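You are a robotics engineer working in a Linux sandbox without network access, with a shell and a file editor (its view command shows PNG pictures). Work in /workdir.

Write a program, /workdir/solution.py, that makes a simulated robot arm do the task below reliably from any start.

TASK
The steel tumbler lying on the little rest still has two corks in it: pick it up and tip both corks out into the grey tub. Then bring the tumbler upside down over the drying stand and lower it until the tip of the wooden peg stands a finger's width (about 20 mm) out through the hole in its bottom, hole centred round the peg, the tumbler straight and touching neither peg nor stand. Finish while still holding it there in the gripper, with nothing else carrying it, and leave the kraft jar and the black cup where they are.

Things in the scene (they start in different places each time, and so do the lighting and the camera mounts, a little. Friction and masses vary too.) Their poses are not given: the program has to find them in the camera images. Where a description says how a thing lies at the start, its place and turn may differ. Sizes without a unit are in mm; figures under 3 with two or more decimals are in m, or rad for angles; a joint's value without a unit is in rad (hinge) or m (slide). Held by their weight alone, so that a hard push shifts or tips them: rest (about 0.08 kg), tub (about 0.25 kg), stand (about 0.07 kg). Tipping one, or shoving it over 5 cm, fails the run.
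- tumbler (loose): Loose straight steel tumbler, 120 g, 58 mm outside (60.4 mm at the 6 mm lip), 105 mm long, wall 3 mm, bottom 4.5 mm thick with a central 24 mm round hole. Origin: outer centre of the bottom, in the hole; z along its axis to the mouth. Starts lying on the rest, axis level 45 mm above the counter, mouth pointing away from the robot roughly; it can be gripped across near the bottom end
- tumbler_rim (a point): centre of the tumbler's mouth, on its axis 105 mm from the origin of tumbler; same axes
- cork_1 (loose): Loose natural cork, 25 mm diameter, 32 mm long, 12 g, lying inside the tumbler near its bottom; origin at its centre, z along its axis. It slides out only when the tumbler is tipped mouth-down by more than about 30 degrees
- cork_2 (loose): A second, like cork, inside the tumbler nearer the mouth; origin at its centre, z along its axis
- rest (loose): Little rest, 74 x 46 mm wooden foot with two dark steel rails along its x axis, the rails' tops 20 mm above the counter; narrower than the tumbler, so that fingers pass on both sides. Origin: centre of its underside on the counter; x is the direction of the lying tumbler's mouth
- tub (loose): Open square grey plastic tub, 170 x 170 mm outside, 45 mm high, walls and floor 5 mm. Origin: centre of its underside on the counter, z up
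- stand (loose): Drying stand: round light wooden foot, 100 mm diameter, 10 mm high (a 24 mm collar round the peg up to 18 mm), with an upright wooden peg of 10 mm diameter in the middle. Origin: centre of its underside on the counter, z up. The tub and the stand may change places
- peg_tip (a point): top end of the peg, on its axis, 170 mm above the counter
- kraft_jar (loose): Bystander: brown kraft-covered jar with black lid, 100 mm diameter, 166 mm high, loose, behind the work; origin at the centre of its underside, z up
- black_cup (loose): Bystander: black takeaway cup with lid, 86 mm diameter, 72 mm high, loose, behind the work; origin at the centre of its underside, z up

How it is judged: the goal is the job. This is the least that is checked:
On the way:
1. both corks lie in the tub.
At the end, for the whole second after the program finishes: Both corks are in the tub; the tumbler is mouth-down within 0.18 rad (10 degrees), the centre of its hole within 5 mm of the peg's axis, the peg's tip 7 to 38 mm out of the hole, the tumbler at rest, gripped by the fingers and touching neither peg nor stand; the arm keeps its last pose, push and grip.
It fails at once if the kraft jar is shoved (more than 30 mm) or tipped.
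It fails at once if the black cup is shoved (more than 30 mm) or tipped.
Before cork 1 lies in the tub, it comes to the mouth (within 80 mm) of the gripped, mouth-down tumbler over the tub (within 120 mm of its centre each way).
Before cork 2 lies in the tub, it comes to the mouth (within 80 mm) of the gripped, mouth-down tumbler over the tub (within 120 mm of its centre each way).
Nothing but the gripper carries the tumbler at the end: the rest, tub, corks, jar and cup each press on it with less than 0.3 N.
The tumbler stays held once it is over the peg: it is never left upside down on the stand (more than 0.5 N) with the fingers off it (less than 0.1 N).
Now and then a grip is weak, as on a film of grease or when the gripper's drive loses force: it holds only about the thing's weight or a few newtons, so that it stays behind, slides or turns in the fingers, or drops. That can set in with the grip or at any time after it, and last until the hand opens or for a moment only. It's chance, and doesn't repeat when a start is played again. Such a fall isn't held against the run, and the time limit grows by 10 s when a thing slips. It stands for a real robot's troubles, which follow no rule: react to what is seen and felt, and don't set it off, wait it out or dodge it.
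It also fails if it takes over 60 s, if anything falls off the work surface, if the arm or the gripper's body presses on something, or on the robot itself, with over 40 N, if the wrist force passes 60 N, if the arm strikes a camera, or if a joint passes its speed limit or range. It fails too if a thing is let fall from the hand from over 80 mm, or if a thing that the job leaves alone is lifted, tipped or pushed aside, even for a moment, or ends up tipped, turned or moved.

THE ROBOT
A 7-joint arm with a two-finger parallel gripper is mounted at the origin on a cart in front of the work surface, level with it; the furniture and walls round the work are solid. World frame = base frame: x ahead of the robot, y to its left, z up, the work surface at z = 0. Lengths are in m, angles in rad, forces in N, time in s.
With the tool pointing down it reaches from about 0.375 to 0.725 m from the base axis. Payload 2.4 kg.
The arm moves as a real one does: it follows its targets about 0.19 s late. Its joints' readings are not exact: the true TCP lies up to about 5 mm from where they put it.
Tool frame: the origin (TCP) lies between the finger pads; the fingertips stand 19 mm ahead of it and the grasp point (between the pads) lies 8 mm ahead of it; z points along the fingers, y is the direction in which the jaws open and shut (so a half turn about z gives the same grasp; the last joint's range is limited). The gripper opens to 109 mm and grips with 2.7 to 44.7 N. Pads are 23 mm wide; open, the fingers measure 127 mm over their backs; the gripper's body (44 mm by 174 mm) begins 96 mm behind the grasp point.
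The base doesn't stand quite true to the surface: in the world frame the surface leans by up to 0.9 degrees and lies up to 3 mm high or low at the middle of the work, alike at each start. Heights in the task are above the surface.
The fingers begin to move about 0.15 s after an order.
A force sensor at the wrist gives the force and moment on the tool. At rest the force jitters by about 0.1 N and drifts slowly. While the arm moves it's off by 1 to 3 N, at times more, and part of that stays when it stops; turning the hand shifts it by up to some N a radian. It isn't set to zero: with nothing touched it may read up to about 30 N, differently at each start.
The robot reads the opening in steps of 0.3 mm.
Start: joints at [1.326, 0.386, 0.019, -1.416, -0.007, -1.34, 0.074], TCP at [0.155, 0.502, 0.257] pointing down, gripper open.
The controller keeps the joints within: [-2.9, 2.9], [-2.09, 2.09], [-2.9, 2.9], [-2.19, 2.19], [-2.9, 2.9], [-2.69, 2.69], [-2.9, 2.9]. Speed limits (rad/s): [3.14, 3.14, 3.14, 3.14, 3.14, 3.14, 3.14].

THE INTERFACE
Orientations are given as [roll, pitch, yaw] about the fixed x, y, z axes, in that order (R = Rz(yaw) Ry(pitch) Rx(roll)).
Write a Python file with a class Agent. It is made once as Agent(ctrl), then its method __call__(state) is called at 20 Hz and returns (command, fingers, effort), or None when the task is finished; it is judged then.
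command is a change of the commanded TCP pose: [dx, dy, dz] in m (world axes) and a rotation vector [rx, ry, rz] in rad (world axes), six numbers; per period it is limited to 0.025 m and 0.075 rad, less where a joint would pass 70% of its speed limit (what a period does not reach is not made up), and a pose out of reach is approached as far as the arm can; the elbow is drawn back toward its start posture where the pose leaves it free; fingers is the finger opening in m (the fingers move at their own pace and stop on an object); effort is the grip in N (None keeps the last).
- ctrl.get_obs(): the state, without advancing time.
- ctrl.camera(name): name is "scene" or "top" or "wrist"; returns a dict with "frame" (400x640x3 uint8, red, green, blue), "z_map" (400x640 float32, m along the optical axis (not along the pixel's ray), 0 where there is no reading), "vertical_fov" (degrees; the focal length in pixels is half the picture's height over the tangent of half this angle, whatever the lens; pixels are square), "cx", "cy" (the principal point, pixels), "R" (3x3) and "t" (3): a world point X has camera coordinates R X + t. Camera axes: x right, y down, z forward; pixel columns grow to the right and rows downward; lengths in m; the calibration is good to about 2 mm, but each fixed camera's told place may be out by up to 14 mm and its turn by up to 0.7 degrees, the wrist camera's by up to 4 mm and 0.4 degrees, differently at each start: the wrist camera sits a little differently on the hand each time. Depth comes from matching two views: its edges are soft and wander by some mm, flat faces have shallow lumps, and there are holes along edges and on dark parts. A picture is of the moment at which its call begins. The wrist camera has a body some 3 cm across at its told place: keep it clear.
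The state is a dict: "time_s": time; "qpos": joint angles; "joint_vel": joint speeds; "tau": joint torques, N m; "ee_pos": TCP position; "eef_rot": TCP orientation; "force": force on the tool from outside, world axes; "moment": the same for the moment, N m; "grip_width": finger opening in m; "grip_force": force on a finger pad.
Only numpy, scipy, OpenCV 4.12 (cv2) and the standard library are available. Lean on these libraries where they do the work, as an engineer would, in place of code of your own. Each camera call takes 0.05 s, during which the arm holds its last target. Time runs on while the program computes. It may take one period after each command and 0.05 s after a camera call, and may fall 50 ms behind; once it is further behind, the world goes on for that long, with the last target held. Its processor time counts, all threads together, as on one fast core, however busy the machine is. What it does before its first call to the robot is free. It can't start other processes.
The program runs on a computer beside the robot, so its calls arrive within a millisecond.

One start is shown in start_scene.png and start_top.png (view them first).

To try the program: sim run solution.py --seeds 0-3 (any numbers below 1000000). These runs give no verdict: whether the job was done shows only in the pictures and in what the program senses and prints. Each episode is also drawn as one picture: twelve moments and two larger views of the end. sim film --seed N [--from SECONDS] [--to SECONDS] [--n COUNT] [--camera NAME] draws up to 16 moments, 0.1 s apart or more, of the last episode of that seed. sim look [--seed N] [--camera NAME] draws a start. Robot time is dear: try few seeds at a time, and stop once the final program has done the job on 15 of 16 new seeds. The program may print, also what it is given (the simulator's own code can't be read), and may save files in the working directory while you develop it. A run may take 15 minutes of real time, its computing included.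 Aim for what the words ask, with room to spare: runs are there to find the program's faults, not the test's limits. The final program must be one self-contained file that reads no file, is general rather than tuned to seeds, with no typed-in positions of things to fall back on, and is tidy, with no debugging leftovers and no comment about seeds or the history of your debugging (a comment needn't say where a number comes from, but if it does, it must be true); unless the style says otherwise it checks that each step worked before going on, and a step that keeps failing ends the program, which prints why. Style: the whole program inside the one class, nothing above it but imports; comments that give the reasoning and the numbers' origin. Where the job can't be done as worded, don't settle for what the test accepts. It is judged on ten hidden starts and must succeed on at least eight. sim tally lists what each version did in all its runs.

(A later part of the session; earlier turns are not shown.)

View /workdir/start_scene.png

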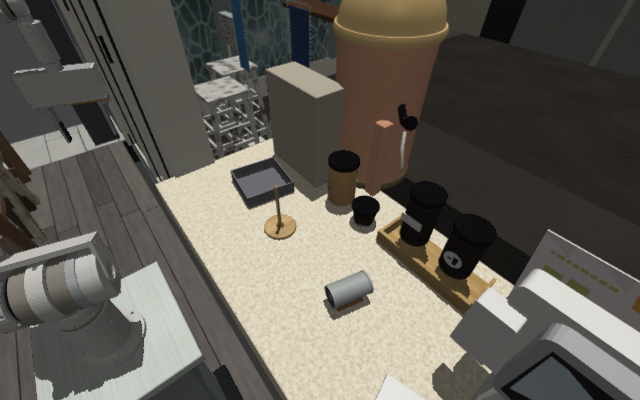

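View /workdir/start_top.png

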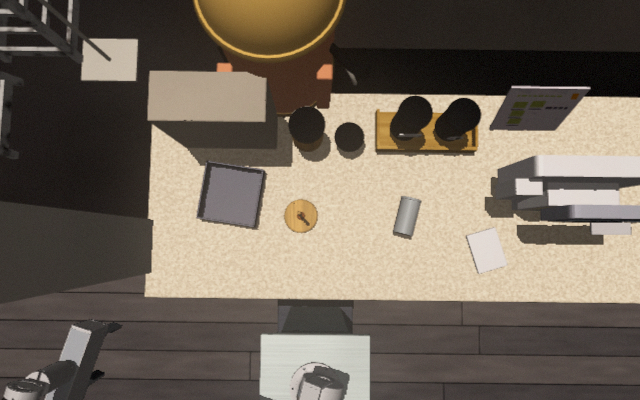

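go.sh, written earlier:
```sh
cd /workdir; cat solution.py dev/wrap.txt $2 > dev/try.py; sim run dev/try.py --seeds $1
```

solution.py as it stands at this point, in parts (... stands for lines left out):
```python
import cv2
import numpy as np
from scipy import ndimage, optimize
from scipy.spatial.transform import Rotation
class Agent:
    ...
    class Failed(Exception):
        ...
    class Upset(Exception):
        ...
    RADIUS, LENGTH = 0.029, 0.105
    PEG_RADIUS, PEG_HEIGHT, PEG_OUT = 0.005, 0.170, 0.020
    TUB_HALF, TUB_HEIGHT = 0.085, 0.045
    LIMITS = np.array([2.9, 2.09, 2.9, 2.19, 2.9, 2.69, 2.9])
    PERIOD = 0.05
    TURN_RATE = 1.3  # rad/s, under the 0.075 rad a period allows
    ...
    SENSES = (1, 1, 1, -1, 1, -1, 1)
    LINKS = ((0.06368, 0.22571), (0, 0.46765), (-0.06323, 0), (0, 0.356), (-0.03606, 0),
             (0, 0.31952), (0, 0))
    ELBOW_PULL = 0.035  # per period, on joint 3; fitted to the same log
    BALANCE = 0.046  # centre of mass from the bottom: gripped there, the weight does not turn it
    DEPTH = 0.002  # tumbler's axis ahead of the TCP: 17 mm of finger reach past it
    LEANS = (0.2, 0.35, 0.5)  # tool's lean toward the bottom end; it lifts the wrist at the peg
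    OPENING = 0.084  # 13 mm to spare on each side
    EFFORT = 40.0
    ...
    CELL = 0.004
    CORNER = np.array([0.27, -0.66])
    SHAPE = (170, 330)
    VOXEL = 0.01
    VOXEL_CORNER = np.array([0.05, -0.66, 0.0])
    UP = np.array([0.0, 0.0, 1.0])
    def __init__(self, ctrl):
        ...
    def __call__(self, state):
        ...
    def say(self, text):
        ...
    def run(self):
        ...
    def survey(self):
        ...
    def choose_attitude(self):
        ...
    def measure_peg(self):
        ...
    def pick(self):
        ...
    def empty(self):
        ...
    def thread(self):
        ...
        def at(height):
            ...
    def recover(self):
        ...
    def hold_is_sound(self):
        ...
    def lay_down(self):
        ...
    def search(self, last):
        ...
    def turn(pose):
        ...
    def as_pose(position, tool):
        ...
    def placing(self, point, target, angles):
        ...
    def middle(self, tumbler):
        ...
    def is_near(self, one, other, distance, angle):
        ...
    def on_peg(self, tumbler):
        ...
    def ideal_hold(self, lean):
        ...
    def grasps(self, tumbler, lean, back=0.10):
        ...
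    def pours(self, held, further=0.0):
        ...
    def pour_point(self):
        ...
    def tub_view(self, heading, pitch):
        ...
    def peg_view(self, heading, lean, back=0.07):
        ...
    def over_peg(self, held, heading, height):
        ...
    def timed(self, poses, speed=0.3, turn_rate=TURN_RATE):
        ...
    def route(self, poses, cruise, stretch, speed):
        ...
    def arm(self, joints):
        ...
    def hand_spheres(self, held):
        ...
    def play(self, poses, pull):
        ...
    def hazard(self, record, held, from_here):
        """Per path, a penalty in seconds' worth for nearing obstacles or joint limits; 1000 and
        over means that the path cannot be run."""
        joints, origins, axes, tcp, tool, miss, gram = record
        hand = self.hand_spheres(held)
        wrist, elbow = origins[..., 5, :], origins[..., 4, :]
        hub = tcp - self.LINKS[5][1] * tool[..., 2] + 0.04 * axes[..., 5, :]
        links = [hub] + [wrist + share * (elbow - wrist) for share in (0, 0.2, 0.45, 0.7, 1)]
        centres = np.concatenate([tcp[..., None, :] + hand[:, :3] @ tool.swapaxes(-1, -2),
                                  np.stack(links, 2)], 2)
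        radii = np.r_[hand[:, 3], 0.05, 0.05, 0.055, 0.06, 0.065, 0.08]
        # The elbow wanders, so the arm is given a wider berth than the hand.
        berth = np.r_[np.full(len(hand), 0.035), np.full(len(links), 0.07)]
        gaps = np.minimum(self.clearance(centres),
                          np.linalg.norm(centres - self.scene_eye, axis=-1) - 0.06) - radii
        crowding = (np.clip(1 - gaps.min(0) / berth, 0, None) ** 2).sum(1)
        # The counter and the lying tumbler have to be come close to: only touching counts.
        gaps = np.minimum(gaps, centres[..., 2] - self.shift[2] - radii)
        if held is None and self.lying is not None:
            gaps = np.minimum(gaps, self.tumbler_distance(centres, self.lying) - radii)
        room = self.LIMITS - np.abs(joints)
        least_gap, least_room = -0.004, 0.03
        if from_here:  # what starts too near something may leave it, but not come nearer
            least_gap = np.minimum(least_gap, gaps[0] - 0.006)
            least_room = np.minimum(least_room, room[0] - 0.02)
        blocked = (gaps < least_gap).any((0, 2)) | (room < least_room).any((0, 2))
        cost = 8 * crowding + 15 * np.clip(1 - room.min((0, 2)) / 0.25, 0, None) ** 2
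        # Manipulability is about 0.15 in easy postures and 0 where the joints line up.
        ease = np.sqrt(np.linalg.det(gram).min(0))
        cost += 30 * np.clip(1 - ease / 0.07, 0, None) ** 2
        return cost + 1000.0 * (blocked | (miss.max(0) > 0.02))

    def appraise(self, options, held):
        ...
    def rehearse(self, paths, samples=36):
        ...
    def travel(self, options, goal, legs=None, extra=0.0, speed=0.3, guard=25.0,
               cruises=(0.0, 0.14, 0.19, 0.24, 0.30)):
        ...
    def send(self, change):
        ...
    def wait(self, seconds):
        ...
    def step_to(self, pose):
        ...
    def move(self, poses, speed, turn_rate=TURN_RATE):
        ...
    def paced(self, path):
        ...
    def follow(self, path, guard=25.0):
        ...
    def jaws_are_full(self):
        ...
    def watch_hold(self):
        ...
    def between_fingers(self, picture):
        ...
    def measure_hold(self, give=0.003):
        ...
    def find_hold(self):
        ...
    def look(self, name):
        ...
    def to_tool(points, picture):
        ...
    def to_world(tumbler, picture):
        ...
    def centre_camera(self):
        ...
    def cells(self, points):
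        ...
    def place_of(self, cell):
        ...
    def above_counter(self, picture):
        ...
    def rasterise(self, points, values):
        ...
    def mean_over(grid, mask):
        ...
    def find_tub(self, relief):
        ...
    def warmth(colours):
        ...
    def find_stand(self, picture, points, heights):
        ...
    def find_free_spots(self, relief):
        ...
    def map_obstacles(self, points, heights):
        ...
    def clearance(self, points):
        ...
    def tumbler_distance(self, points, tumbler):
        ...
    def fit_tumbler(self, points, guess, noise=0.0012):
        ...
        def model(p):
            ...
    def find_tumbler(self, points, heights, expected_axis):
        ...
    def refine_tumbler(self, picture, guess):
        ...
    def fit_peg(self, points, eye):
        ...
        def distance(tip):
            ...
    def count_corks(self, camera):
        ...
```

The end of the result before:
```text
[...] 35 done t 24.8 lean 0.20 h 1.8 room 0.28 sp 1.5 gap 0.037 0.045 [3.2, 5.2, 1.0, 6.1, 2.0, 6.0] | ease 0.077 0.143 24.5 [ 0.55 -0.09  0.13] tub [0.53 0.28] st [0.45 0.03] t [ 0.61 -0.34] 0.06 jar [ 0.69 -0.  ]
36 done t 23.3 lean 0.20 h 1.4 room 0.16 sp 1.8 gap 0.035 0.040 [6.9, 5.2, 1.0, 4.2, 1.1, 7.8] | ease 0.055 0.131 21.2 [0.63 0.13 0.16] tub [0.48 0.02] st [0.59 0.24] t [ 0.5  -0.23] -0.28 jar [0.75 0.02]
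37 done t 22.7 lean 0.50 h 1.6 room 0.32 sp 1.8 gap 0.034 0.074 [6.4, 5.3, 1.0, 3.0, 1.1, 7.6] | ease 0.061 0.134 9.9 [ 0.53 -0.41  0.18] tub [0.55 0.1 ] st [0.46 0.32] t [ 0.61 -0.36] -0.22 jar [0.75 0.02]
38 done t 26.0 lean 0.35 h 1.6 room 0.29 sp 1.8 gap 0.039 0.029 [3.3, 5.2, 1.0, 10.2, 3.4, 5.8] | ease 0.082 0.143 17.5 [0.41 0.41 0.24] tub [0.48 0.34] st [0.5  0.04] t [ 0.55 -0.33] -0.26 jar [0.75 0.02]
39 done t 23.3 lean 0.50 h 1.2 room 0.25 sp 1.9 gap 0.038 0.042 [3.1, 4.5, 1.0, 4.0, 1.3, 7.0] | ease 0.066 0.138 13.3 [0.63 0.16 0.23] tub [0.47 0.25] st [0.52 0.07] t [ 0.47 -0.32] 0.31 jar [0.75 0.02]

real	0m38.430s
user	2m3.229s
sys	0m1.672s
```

```bash
cd /workdir; sed -i 's/Manipulability is about 0.15 in easy/Manipulability is about 0.12 in easy/' solution.py; bash dev/go.sh 1-6
```

```text
seed 1: ran (33.79 s, 0.89 s of it while the program computed)
  peaks (forces smoothed over 0.04 s; joint_speed as a share of its limit): {'wrist_N': 3.17, 'joint_speed': 0.52}
  printed:
    [  0.0 s] tumbler [ 0.463 -0.211  0.046], tub [0.496 0.33 ], stand [0.496 0.098]
       0.0-4.3 peg cost 4.2 ok 20/20 [ 0.485  0.033  0.194  1.4   -0.     1.221] [-0.57  0.67  0.08 -1.75  1.06 -1.49 -2.44]
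    [  4.3 s] peg tip at [0.5042 0.0799 0.1734]
       4.3-9.7 tumbler cost 4.9 ok 75/160 [ 0.484 -0.229  0.145 -3.134 -0.    -0.329] [-0.12  0.47 -0.5  -1.76  0.59 -0.75  2.2 ]
       9.7-11.4 grip cost 1.1 ok 6/8 [ 0.516 -0.224  0.053 -3.141  0.    -0.365] [-0.32  0.57 -0.17 -1.86  0.59 -0.46  2.2 ]
       11.9 hold [-5.8 -0.1  4.4] lean 0.352 0.010 w 60.7 F 40.0
       13.0 hold [-5.9  0.   4.3] lean 0.351 0.005 w 60.7 F 40.0
    [ 13.0 s] tumbler lifted
       13.0-20.5 tub cost 10.2 ok 53/160 [ 0.56   0.349  0.101  0.587  0.    -0.151] [ 0.49  0.86  0.28 -1.02 -0.2  -1.44  0.14]
       20.5 hold [-6.1 -0.   4.5] lean 0.351 0.004 w 60.7 F 40.0
       22.8 hold [-6.2 -0.   4.4] lean 0.352 0.005 w 60.7 F 40.0
       22.8-26.1 view of the tub cost 1.8 ok 149/160 [ 0.427  0.193  0.287  1.    -0.     0.15 ] [ 0.44  0.17  0.01 -1.63  0.08 -1.22 -0.58]
    [ 26.1 s] 2 corks seen in the tub
       26.1-28.4 peg cost 6.2 ok 20/20 [ 0.504  0.078  0.258  1.4   -0.005  1.219] [-0.51  0.54  0.14 -1.72  1.1  -1.47 -2.27]
       28.4 hold [-6.2 -0.1  4.4] lean 0.354 0.007 w 60.7 F 40.0
       30.3 hold [-6.2 -0.1  4.4] lean 0.351 0.003 w 60.7 F 40.0
       31.5 hold [-6.2 -0.2  4.3] lean 0.350 0.005 w 60.7 F 40.0
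    [ 31.5 s] peg 12.1 mm out, 0.4 mm off centre, tumbler 0.5 degrees off upright
       32.4 hold [-6.2 -0.1  4.4] lean 0.351 0.004 w 60.7 F 40.0
    [ 32.4 s] peg 19.3 mm out, 0.4 mm off centre, tumbler 0.5 degrees off upright
    [ 32.4 s] done
    dev/log_424347054.pkl end 32.3833
seed 2: ran (32.66 s, 0.76 s of it while the program computed)
  peaks (forces smoothed over 0.04 s; joint_speed as a share of its limit): {'wrist_N': 2.86, 'joint_speed': 0.59}
  printed:
    [  0.0 s] tumbler [ 0.456 -0.267  0.045], tub [0.52  0.342], stand [0.56  0.042]
       0.0-4.5 peg cost 3.7 ok 20/20 [ 0.536 -0.019  0.194  1.2    0.     1.221] [-0.67  0.68  0.14 -1.7   1.13 -1.39 -2.37]
    [  4.5 s] peg tip at [0.5467 0.0398 0.1721]
       4.5-9.4 tumbler cost 4.7 ok 79/160 [ 0.455 -0.269  0.143 -3.085  0.    -0.334] [-0.25  0.48 -0.49 -1.75  0.62 -0.8   2.02]
       9.4-10.7 grip cost 1.0 ok 5/8 [ 0.495 -0.264  0.052 -3.144 -0.    -0.362] [-0.39  0.58 -0.21 -1.83  0.64 -0.51  2.06]
       11.2 hold [-6.7  0.2  3.4] lean 0.344 0.007 w 60.7 F 40.0
       12.3 hold [-6.8  0.1  3.4] lean 0.343 0.006 w 60.7 F 40.0
    [ 12.3 s] tumbler lifted
       12.3-19.9 tub cost 9.1 ok 72/160 [ 0.554  0.354  0.098  0.582  0.    -0.143] [ 0.5   0.85  0.28 -1.05 -0.19 -1.41  0.16]
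       19.9 hold [-7.   0.1  3.6] lean 0.343 0.003 w 60.7 F 40.0
       22.2 hold [-7.2  0.1  3.3] lean 0.342 -0.000 w 60.7 F 40.0
       22.2-24.8 view of the tub cost 2.0 ok 153/160 [0.432 0.219 0.286 1.    0.    0.15 ] [ 0.51  0.21 -0.02 -1.58  0.08 -1.22 -0.53]
    [ 24.8 s] 2 corks seen in the tub
       24.8-27.4 peg cost 6.5 ok 20/20 [0.546 0.039 0.257 1.2   0.    1.229] [-0.55  0.55  0.11 -1.72  1.2  -1.38 -2.25]
       27.4 hold [-7.2  0.1  3.2] lean 0.342 0.003 w 60.7 F 40.0
       29.2 hold [-7.2  0.1  3.2] lean 0.343 0.000 w 60.7 F 40.0
       30.5 hold [-7.1  0.1  3.2] lean 0.343 0.001 w 60.7 F 40.0
    [ 30.5 s] peg 12.0 mm out, 0.4 mm off centre, tumbler 0.1 degrees off upright
       31.3 hold [-7.2 -0.   3.2] lean 0.342 0.001 w 60.7 F 40.0
    [ 31.3 s] peg 19.6 mm out, 0.2 mm off centre, tumbler 0.1 degrees off upright
    [ 31.3 s] done
    dev/log_567504067.pkl end 31.3083
seed 3: ran (29.57 s, 0.72 s of it while the program computed)
  peaks (forces smoothed over 0.04 s; joint_speed as a share of its limit): {'wrist_N': 3.09, 'joint_speed': 0.61}
  printed:
    [  0.0 s] tumbler [ 0.482 -0.39   0.045], tub [0.5   0.082], stand [0.528 0.302]
       0.0-4.1 peg cost 6.7 ok 5/20 [ 0.517  0.237  0.194  1.4   -0.     1.221] [-0.13  0.63  0.02 -1.84  1.39 -1.25 -2.43]
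    [  4.1 s] peg tip at [0.5251 0.3129 0.1764]
       4.1-9.8 tumbler cost 5.8 ok 62/100 [ 0.485 -0.36   0.146 -2.828  0.175 -0.346] [-0.46  0.54 -0.36 -1.61  0.59 -0.77  1.68]
       9.8-11.1 grip cost 1.9 ok 4/5 [ 0.528 -0.362  0.052 -2.861  0.175 -0.368] [-0.57  0.67 -0.13 -1.65  0.56 -0.53  1.73]
       11.6 hold [-7.4  0.1  2.9] lean 0.352 0.006 w 59.7 F 40.0
       12.7 hold [-7.5  0.   2.9] lean 0.352 0.004 w 59.7 F 40.0
    [ 12.7 s] tumbler lifted
       12.7-15.4 tub cost 2.7 ok 147/160 [ 0.479  0.027  0.102 -1.837 -0.    -0.152] [-0.07  0.41  0.14 -1.86  0.12 -0.83  1.81]
       15.4 hold [-7.5  0.1  2.8] lean 0.351 0.007 w 59.7 F 40.0
       17.7 hold [-7.7  0.   2.8] lean 0.347 -0.001 w 59.7 F 40.0
       17.7-19.4 view of the tub cost 1.1 ok 150/160 [ 0.419  0.211  0.29  -1.    -0.     0.15 ] [ 0.62  0.25  0.03 -1.55 -0.16 -1.36  1.69]
    [ 19.4 s] 2 corks seen in the tub
       19.4-24.2 peg cost 8.9 ok 15/20 [5.250e-01 3.130e-01 2.620e-01 1.400e+00 1.000e-03 1.224e+00] [-0.2   0.49  0.35 -1.83  1.35 -1.04 -2.2 ]
       24.2 hold [-7.8 -0.1  2.7] lean 0.346 0.002 w 59.7 F 40.0
       26.1 hold [-7.9 -0.1  2.7] lean 0.347 -0.002 w 59.7 F 40.0
       27.3 hold [-7.8 -0.1  2.7] lean 0.346 0.000 w 59.7 F 40.0
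    [ 27.3 s] peg 13.1 mm out, 1.0 mm off centre, tumbler 0.2 degrees off upright
       28.2 hold [-7.8 -0.2  2.7] lean 0.345 -0.003 w 59.7 F 40.0
    [ 28.2 s] peg 19.6 mm out, 1.6 mm off centre, tumbler 0.2 degrees off upright
    [ 28.2 s] done
    dev/log_547338175.pkl end 28.175
seed 4: ran (33.7 s, 0.85 s of it while the program computed)
  peaks (forces smoothed over 0.04 s; joint_speed as a share of its limit): {'wrist_N': 2.63, 'joint_speed': 0.58}
  printed:
    [  0.0 s] tumbler [ 0.503 -0.22   0.042], tub [0.472 0.374], stand [0.464 0.17 ]
       0.0-4.5 peg cost 4.2 ok 20/20 [ 0.466  0.104  0.194  1.6   -0.     1.221] [-0.41  0.68  0.08 -1.73  1.03 -1.52 -2.45]
    [  4.5 s] peg tip at [0.4709 0.1686 0.1737]
       4.5-10.0 tumbler cost 5.0 ok 78/160 [ 0.518 -0.221  0.141 -3.072  0.    -0.388] [-0.16  0.49 -0.41 -1.74  0.63 -0.71  2.13]
       10.0-11.4 grip cost 1.1 ok 7/8 [ 0.567 -0.218  0.049 -3.07  -0.    -0.364] [-0.28  0.64 -0.18 -1.72  0.56 -0.52  2.21]
       11.9 hold [-6.1 -0.1  3.7] lean 0.349 -0.002 w 60.4 F 40.0
       13.0 hold [-6.  -0.2  3.7] lean 0.349 -0.000 w 60.4 F 40.0
    [ 13.0 s] tumbler lifted
       13.0-19.8 tub cost 18.8 ok 87/160 [ 0.528  0.346  0.1   -0.13   0.    -0.149] [ 0.45  0.77  0.27 -1.2  -0.09 -1.3   0.81]
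       19.8 hold [-6.2  0.   3.8] lean 0.348 0.001 w 60.4 F 40.0
       22.6 hold [-6.4 -0.1  3.7] lean 0.349 0.003 w 60.4 F 40.0
       22.6-24.5 view of the tub cost 5.2 ok 141/160 [ 0.276  0.371  0.244  0.    -0.     0.4  ] [ 1.58  0.23 -0.37 -1.83 -0.36 -0.98  1.4 ]
    [ 24.5 s] 2 corks seen in the tub
       24.5-28.3 peg cost 7.6 ok 15/20 [ 0.471  0.167  0.258  1.6   -0.003  1.222] [-0.29  0.54  0.07 -1.73  1.11 -1.51 -2.3 ]
       28.3 hold [-6.4 -0.   3.6] lean 0.351 0.004 w 60.4 F 40.0
       30.2 hold [-6.4 -0.2  3.6] lean 0.349 0.002 w 60.4 F 40.0
       31.4 hold [-6.4 -0.2  3.6] lean 0.346 0.002 w 60.4 F 40.0
    [ 31.4 s] peg 12.5 mm out, 1.2 mm off centre, tumbler 0.4 degrees off upright
       32.3 hold [-6.4 -0.1  3.6] lean 0.348 0.000 w 60.4 F 40.0
    [ 32.3 s] peg 19.8 mm out, 0.9 mm off centre, tumbler 0.3 degrees off upright
    [ 32.3 s] done
    dev/log_426289218.pkl end 32.3
seed 5: ran (30.34 s, 0.79 s of it while the program computed)
  peaks (forces smoothed over 0.04 s; joint_speed as a share of its limit): {'wrist_N': 2.27, 'joint_speed': 0.59}
  printed:
    [  0.0 s] tumbler [ 0.482 -0.227  0.044], tub [0.528 0.022], stand [0.548 0.23 ]
       0.0-4.1 peg cost 7.1 ok 18/20 [ 0.55   0.161  0.184  1.6   -0.     1.371] [-0.32  0.85  0.13 -1.53  1.18 -1.54 -2.38]
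    [  4.1 s] peg tip at [0.5435 0.2332 0.1776]
       4.1-10.5 tumbler cost 5.2 ok 58/160 [ 0.505 -0.229  0.151 -3.322  0.    -0.184] [-0.08  0.54 -0.47 -1.6   0.37 -0.9   2.65]
       10.5-11.9 grip cost 1.1 ok 6/8 [ 0.53  -0.229  0.049 -3.314 -0.    -0.213] [-0.19  0.65 -0.27 -1.7   0.36 -0.63  2.64]
       12.4 hold [-7.5  0.4  2.2] lean 0.201 0.005 w 60.4 F 40.0
       13.5 hold [-7.4  0.2  2.3] lean 0.202 0.003 w 60.4 F 40.0
    [ 13.5 s] tumbler lifted
       13.5-15.7 tub cost 4.2 ok 143/160 [ 4.860e-01 -3.200e-02  1.040e-01 -2.158e+00 -0.000e+00 -2.000e-03] [-0.01  0.45  0.02 -1.79 -0.01 -0.89  2.18]
       15.7 hold [-7.6  0.4  2.2] lean 0.199 0.005 w 60.4 F 40.0
       18.0 hold [-7.7  0.4  2.3] lean 0.203 0.000 w 60.4 F 40.0
       18.0-20.1 view of the tub cost 1.1 ok 154/160 [ 0.445  0.143  0.291 -1.     0.     0.15 ] [ 0.47  0.23  0.02 -1.56 -0.16 -1.34  1.53]
    [ 20.1 s] 2 corks seen in the tub
       20.1-25.0 peg cost 7.9 ok 16/20 [ 0.543  0.232  0.263  1.6   -0.     1.368] [-0.42  0.69  0.47 -1.62  1.13 -1.33 -2.19]
       25.0 hold [-7.9  0.2  2.1] lean 0.201 0.001 w 60.4 F 40.0
       26.8 hold [-7.9  0.3  2.1] lean 0.202 0.000 w 60.4 F 40.0
       28.1 hold [-7.8  0.2  2.1] lean 0.202 0.001 w 60.4 F 40.0
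    [ 28.1 s] peg 12.5 mm out, 1.2 mm off centre, tumbler 0.0 degrees off upright
       28.9 hold [-7.6  0.2  2.1] lean 0.202 0.002 w 60.4 F 40.0
    [ 28.9 s] peg 20.3 mm out, 0.8 mm off centre, tumbler 0.1 degrees off upright
    [ 28.9 s] done
    dev/log_100042892.pkl end 28.9417
seed 6: ran (29.27 s, 0.72 s of it while the program computed)
  peaks (forces smoothed over 0.04 s; joint_speed as a share of its limit): {'wrist_N': 2.68, 'joint_speed': 0.6}
  printed:
    [  0.0 s] tumbler [ 0.543 -0.182  0.046], tub [ 0.48  -0.018], stand [0.488 0.282]
       0.0-3.9 peg cost 8.5 ok 10/20 [0.49  0.213 0.184 1.6   0.    1.371] [-0.2   0.78  0.04 -1.74  1.27 -1.5  -2.53]
    [  3.9 s] peg tip at [0.4882 0.2854 0.1752]
       3.9-9.6 tumbler cost 5.2 ok 50/160 [ 0.57  -0.184  0.151 -3.367  0.    -0.183] [ 0.11  0.7  -0.66 -1.44  0.52 -0.99  2.72]
       9.6-10.9 grip cost 3.2 ok 6/8 [ 0.589 -0.185  0.056 -3.391 -0.175 -0.216] [-0.15  0.74 -0.33 -1.53  0.6  -0.79  2.63]
       11.4 hold [-5.9  0.1  3.1] lean 0.203 0.003 w 59.9 F 40.0
       12.6 hold [-5.9  0.1  3.1] lean 0.204 0.004 w 59.9 F 40.0
    [ 12.6 s] tumbler lifted
       12.6-15.3 tub cost 4.9 ok 101/160 [ 0.451 -0.074  0.102 -2.037 -0.    -0.004] [-0.06  0.42 -0.03 -1.87  0.02 -0.85  1.93]
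       15.3 hold [-6.1  0.2  3. ] lean 0.203 0.002 w 59.9 F 40.0
       17.6 hold [-6.2  0.2  3. ] lean 0.203 0.004 w 59.7 F 40.0
       17.6-19.8 view of the tub cost 1.1 ok 145/160 [ 0.401  0.103  0.289 -1.    -0.     0.15 ] [ 0.51  0.13 -0.07 -1.7  -0.14 -1.3   1.48]
    [ 19.8 s] 2 corks seen in the tub
       19.8-23.9 peg cost 7.9 ok 15/20 [ 0.488  0.284  0.259  1.6   -0.004  1.367] [-0.27  0.6   0.34 -1.78  1.27 -1.31 -2.32]
       23.9 hold [-6.3  0.1  2.9] lean 0.202 0.002 w 59.7 F 40.0
       25.8 hold [-6.4  0.   2.9] lean 0.203 0.001 w 59.7 F 40.0
       27.0 hold [-6.2  0.   2.9] lean 0.202 0.002 w 59.7 F 40.0
    [ 27.0 s] peg 11.6 mm out, 0.7 mm off centre, tumbler 0.2 degrees off upright
       27.9 hold [-6.2  0.1  2.9] lean 0.202 0.001 w 59.7 F 40.0
    [ 27.9 s] peg 18.8 mm out, 1.0 mm off centre, tumbler 0.2 degrees off upright
    [ 27.9 s] done
    dev/log_818922693.pkl end 27.8667
seed 1 drawn, picture: /workdir/pics/film_21_1.png
seed 2 drawn, picture: /workdir/pics/film_21_2.png
seed 3 drawn, picture: /workdir/pics/film_21_3.png
seed 4 drawn, picture: /workdir/pics/film_21_4.png
seed 5 drawn, picture: /workdir/pics/film_21_5.png
seed 6 drawn, picture: /workdir/pics/film_21_6.png
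6 run
```

View /workdir/pics/film_21_4.png

View /workdir/pics/film_21_6.png

```bash
cd /workdir; sim film --seed 2 --from 19.8 --to 22.4 --n 12 --camera wrist
```

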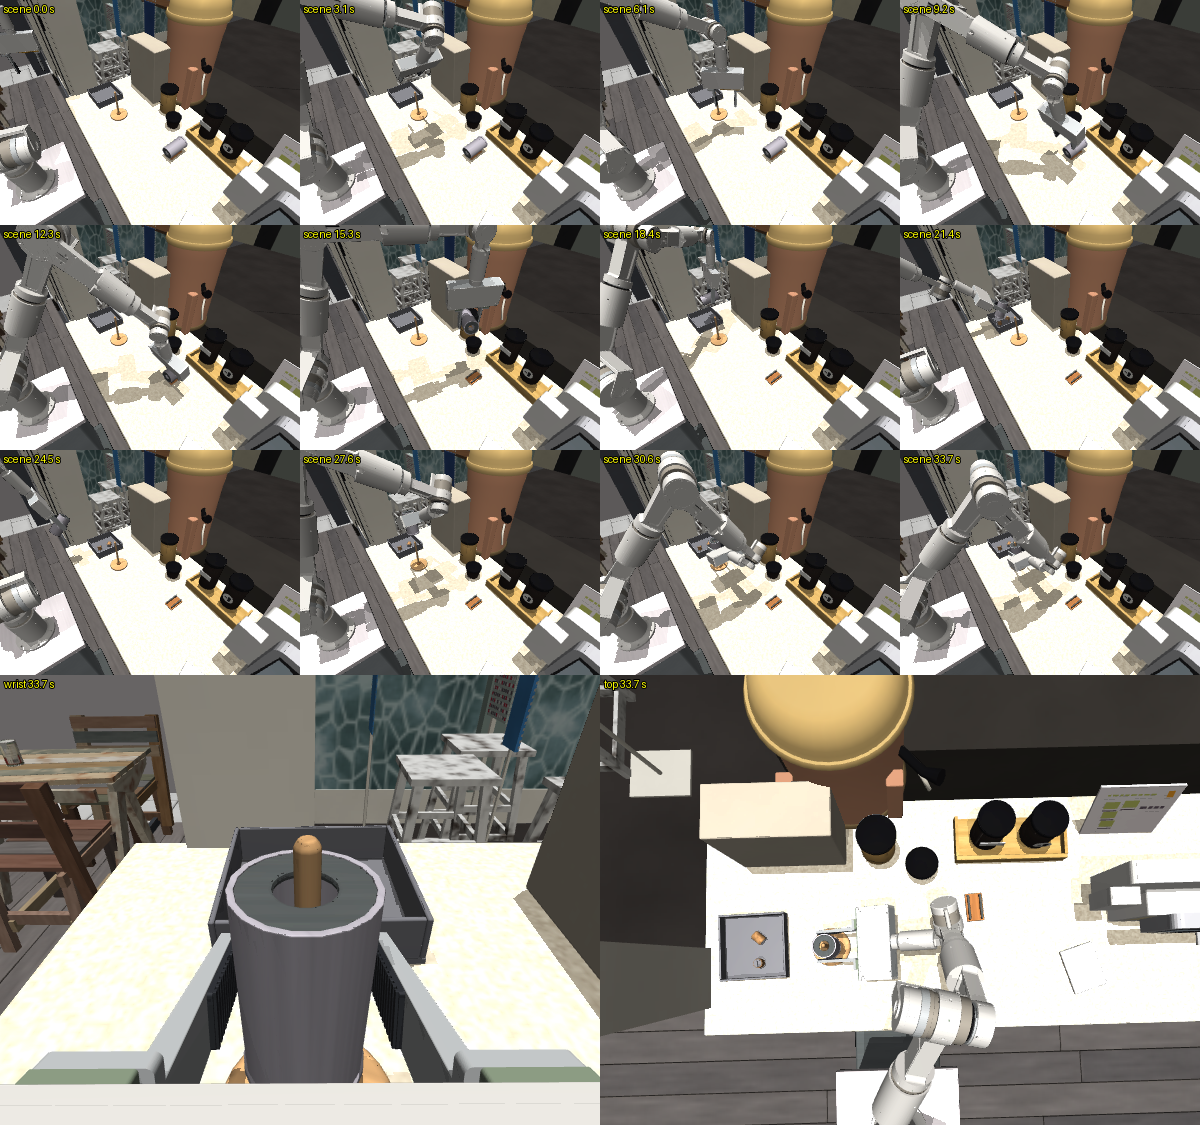

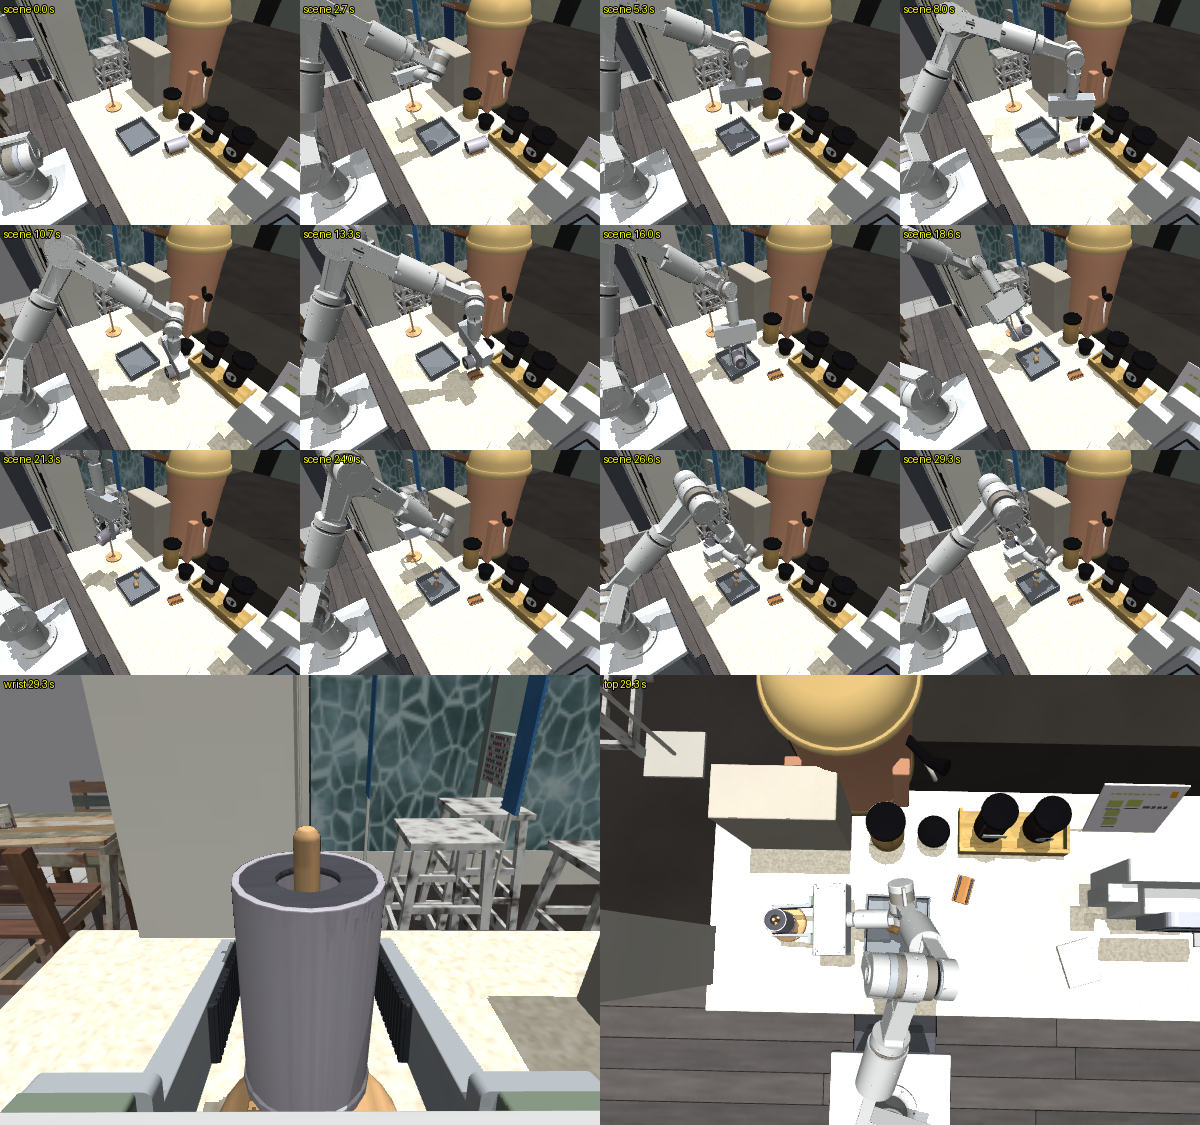

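```text
picture: /workdir/pics/part_0_2.png
```

View /workdir/pics/part_0_2.png

```bash
cd /workdir; sim film --seed 6 --from 15.2 --to 18 --n 12 --camera scene; cat > dev/corks.py <<'E'
import sys,pickle,glob;sys.path.insert(0,'.')
import numpy as np,cv2
from solution import Agent
ims=[]
for f in sys.argv[1:]:
    log,pics=pickle.load(open(f,'rb'))
    row=[]
    tops=[i for i,p in enumerate(pics) if p[1]=='top']
    for i in [tops[1],tops[-1]-1,tops[-1]]: row.append(pics[i][2]['frame'][...,::-1])
    ims.append(np.hstack(row))
cv2.imwrite('dev/v.png',np.vstack(ims))
E
python3 dev/corks.py dev/log_{424347054,547338175,426289218,818922693}.pkl
```

View /workdir/dev/v.png

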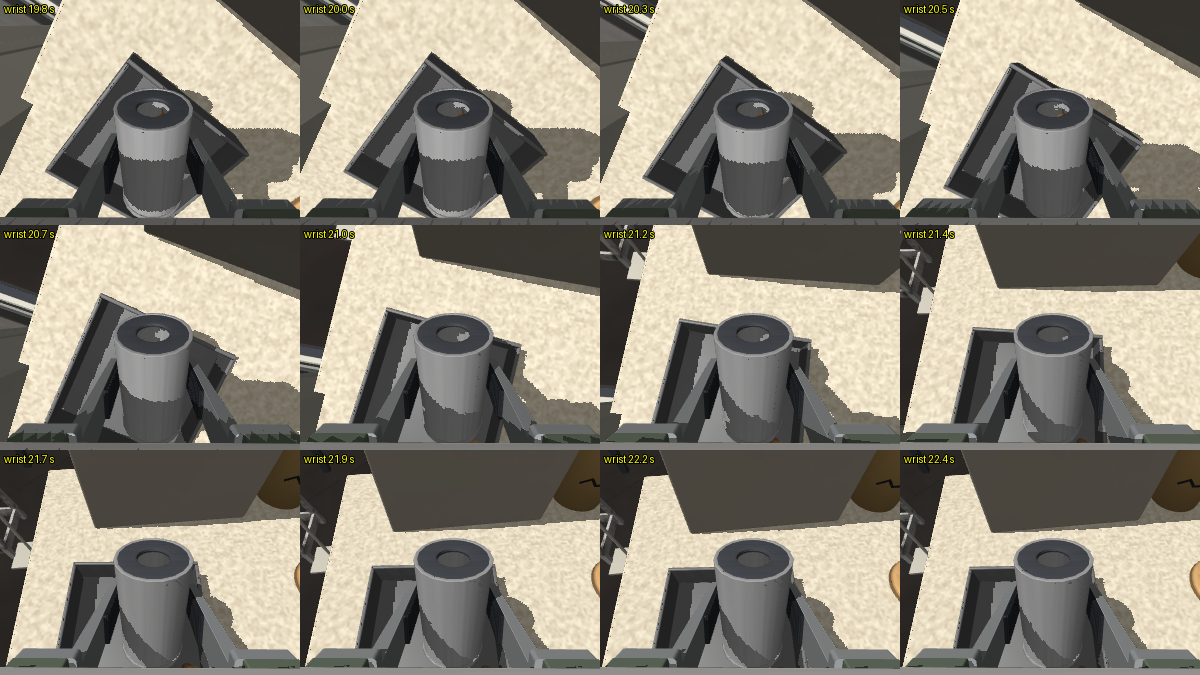

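```text
picture: /workdir/pics/part_1_6.png
```

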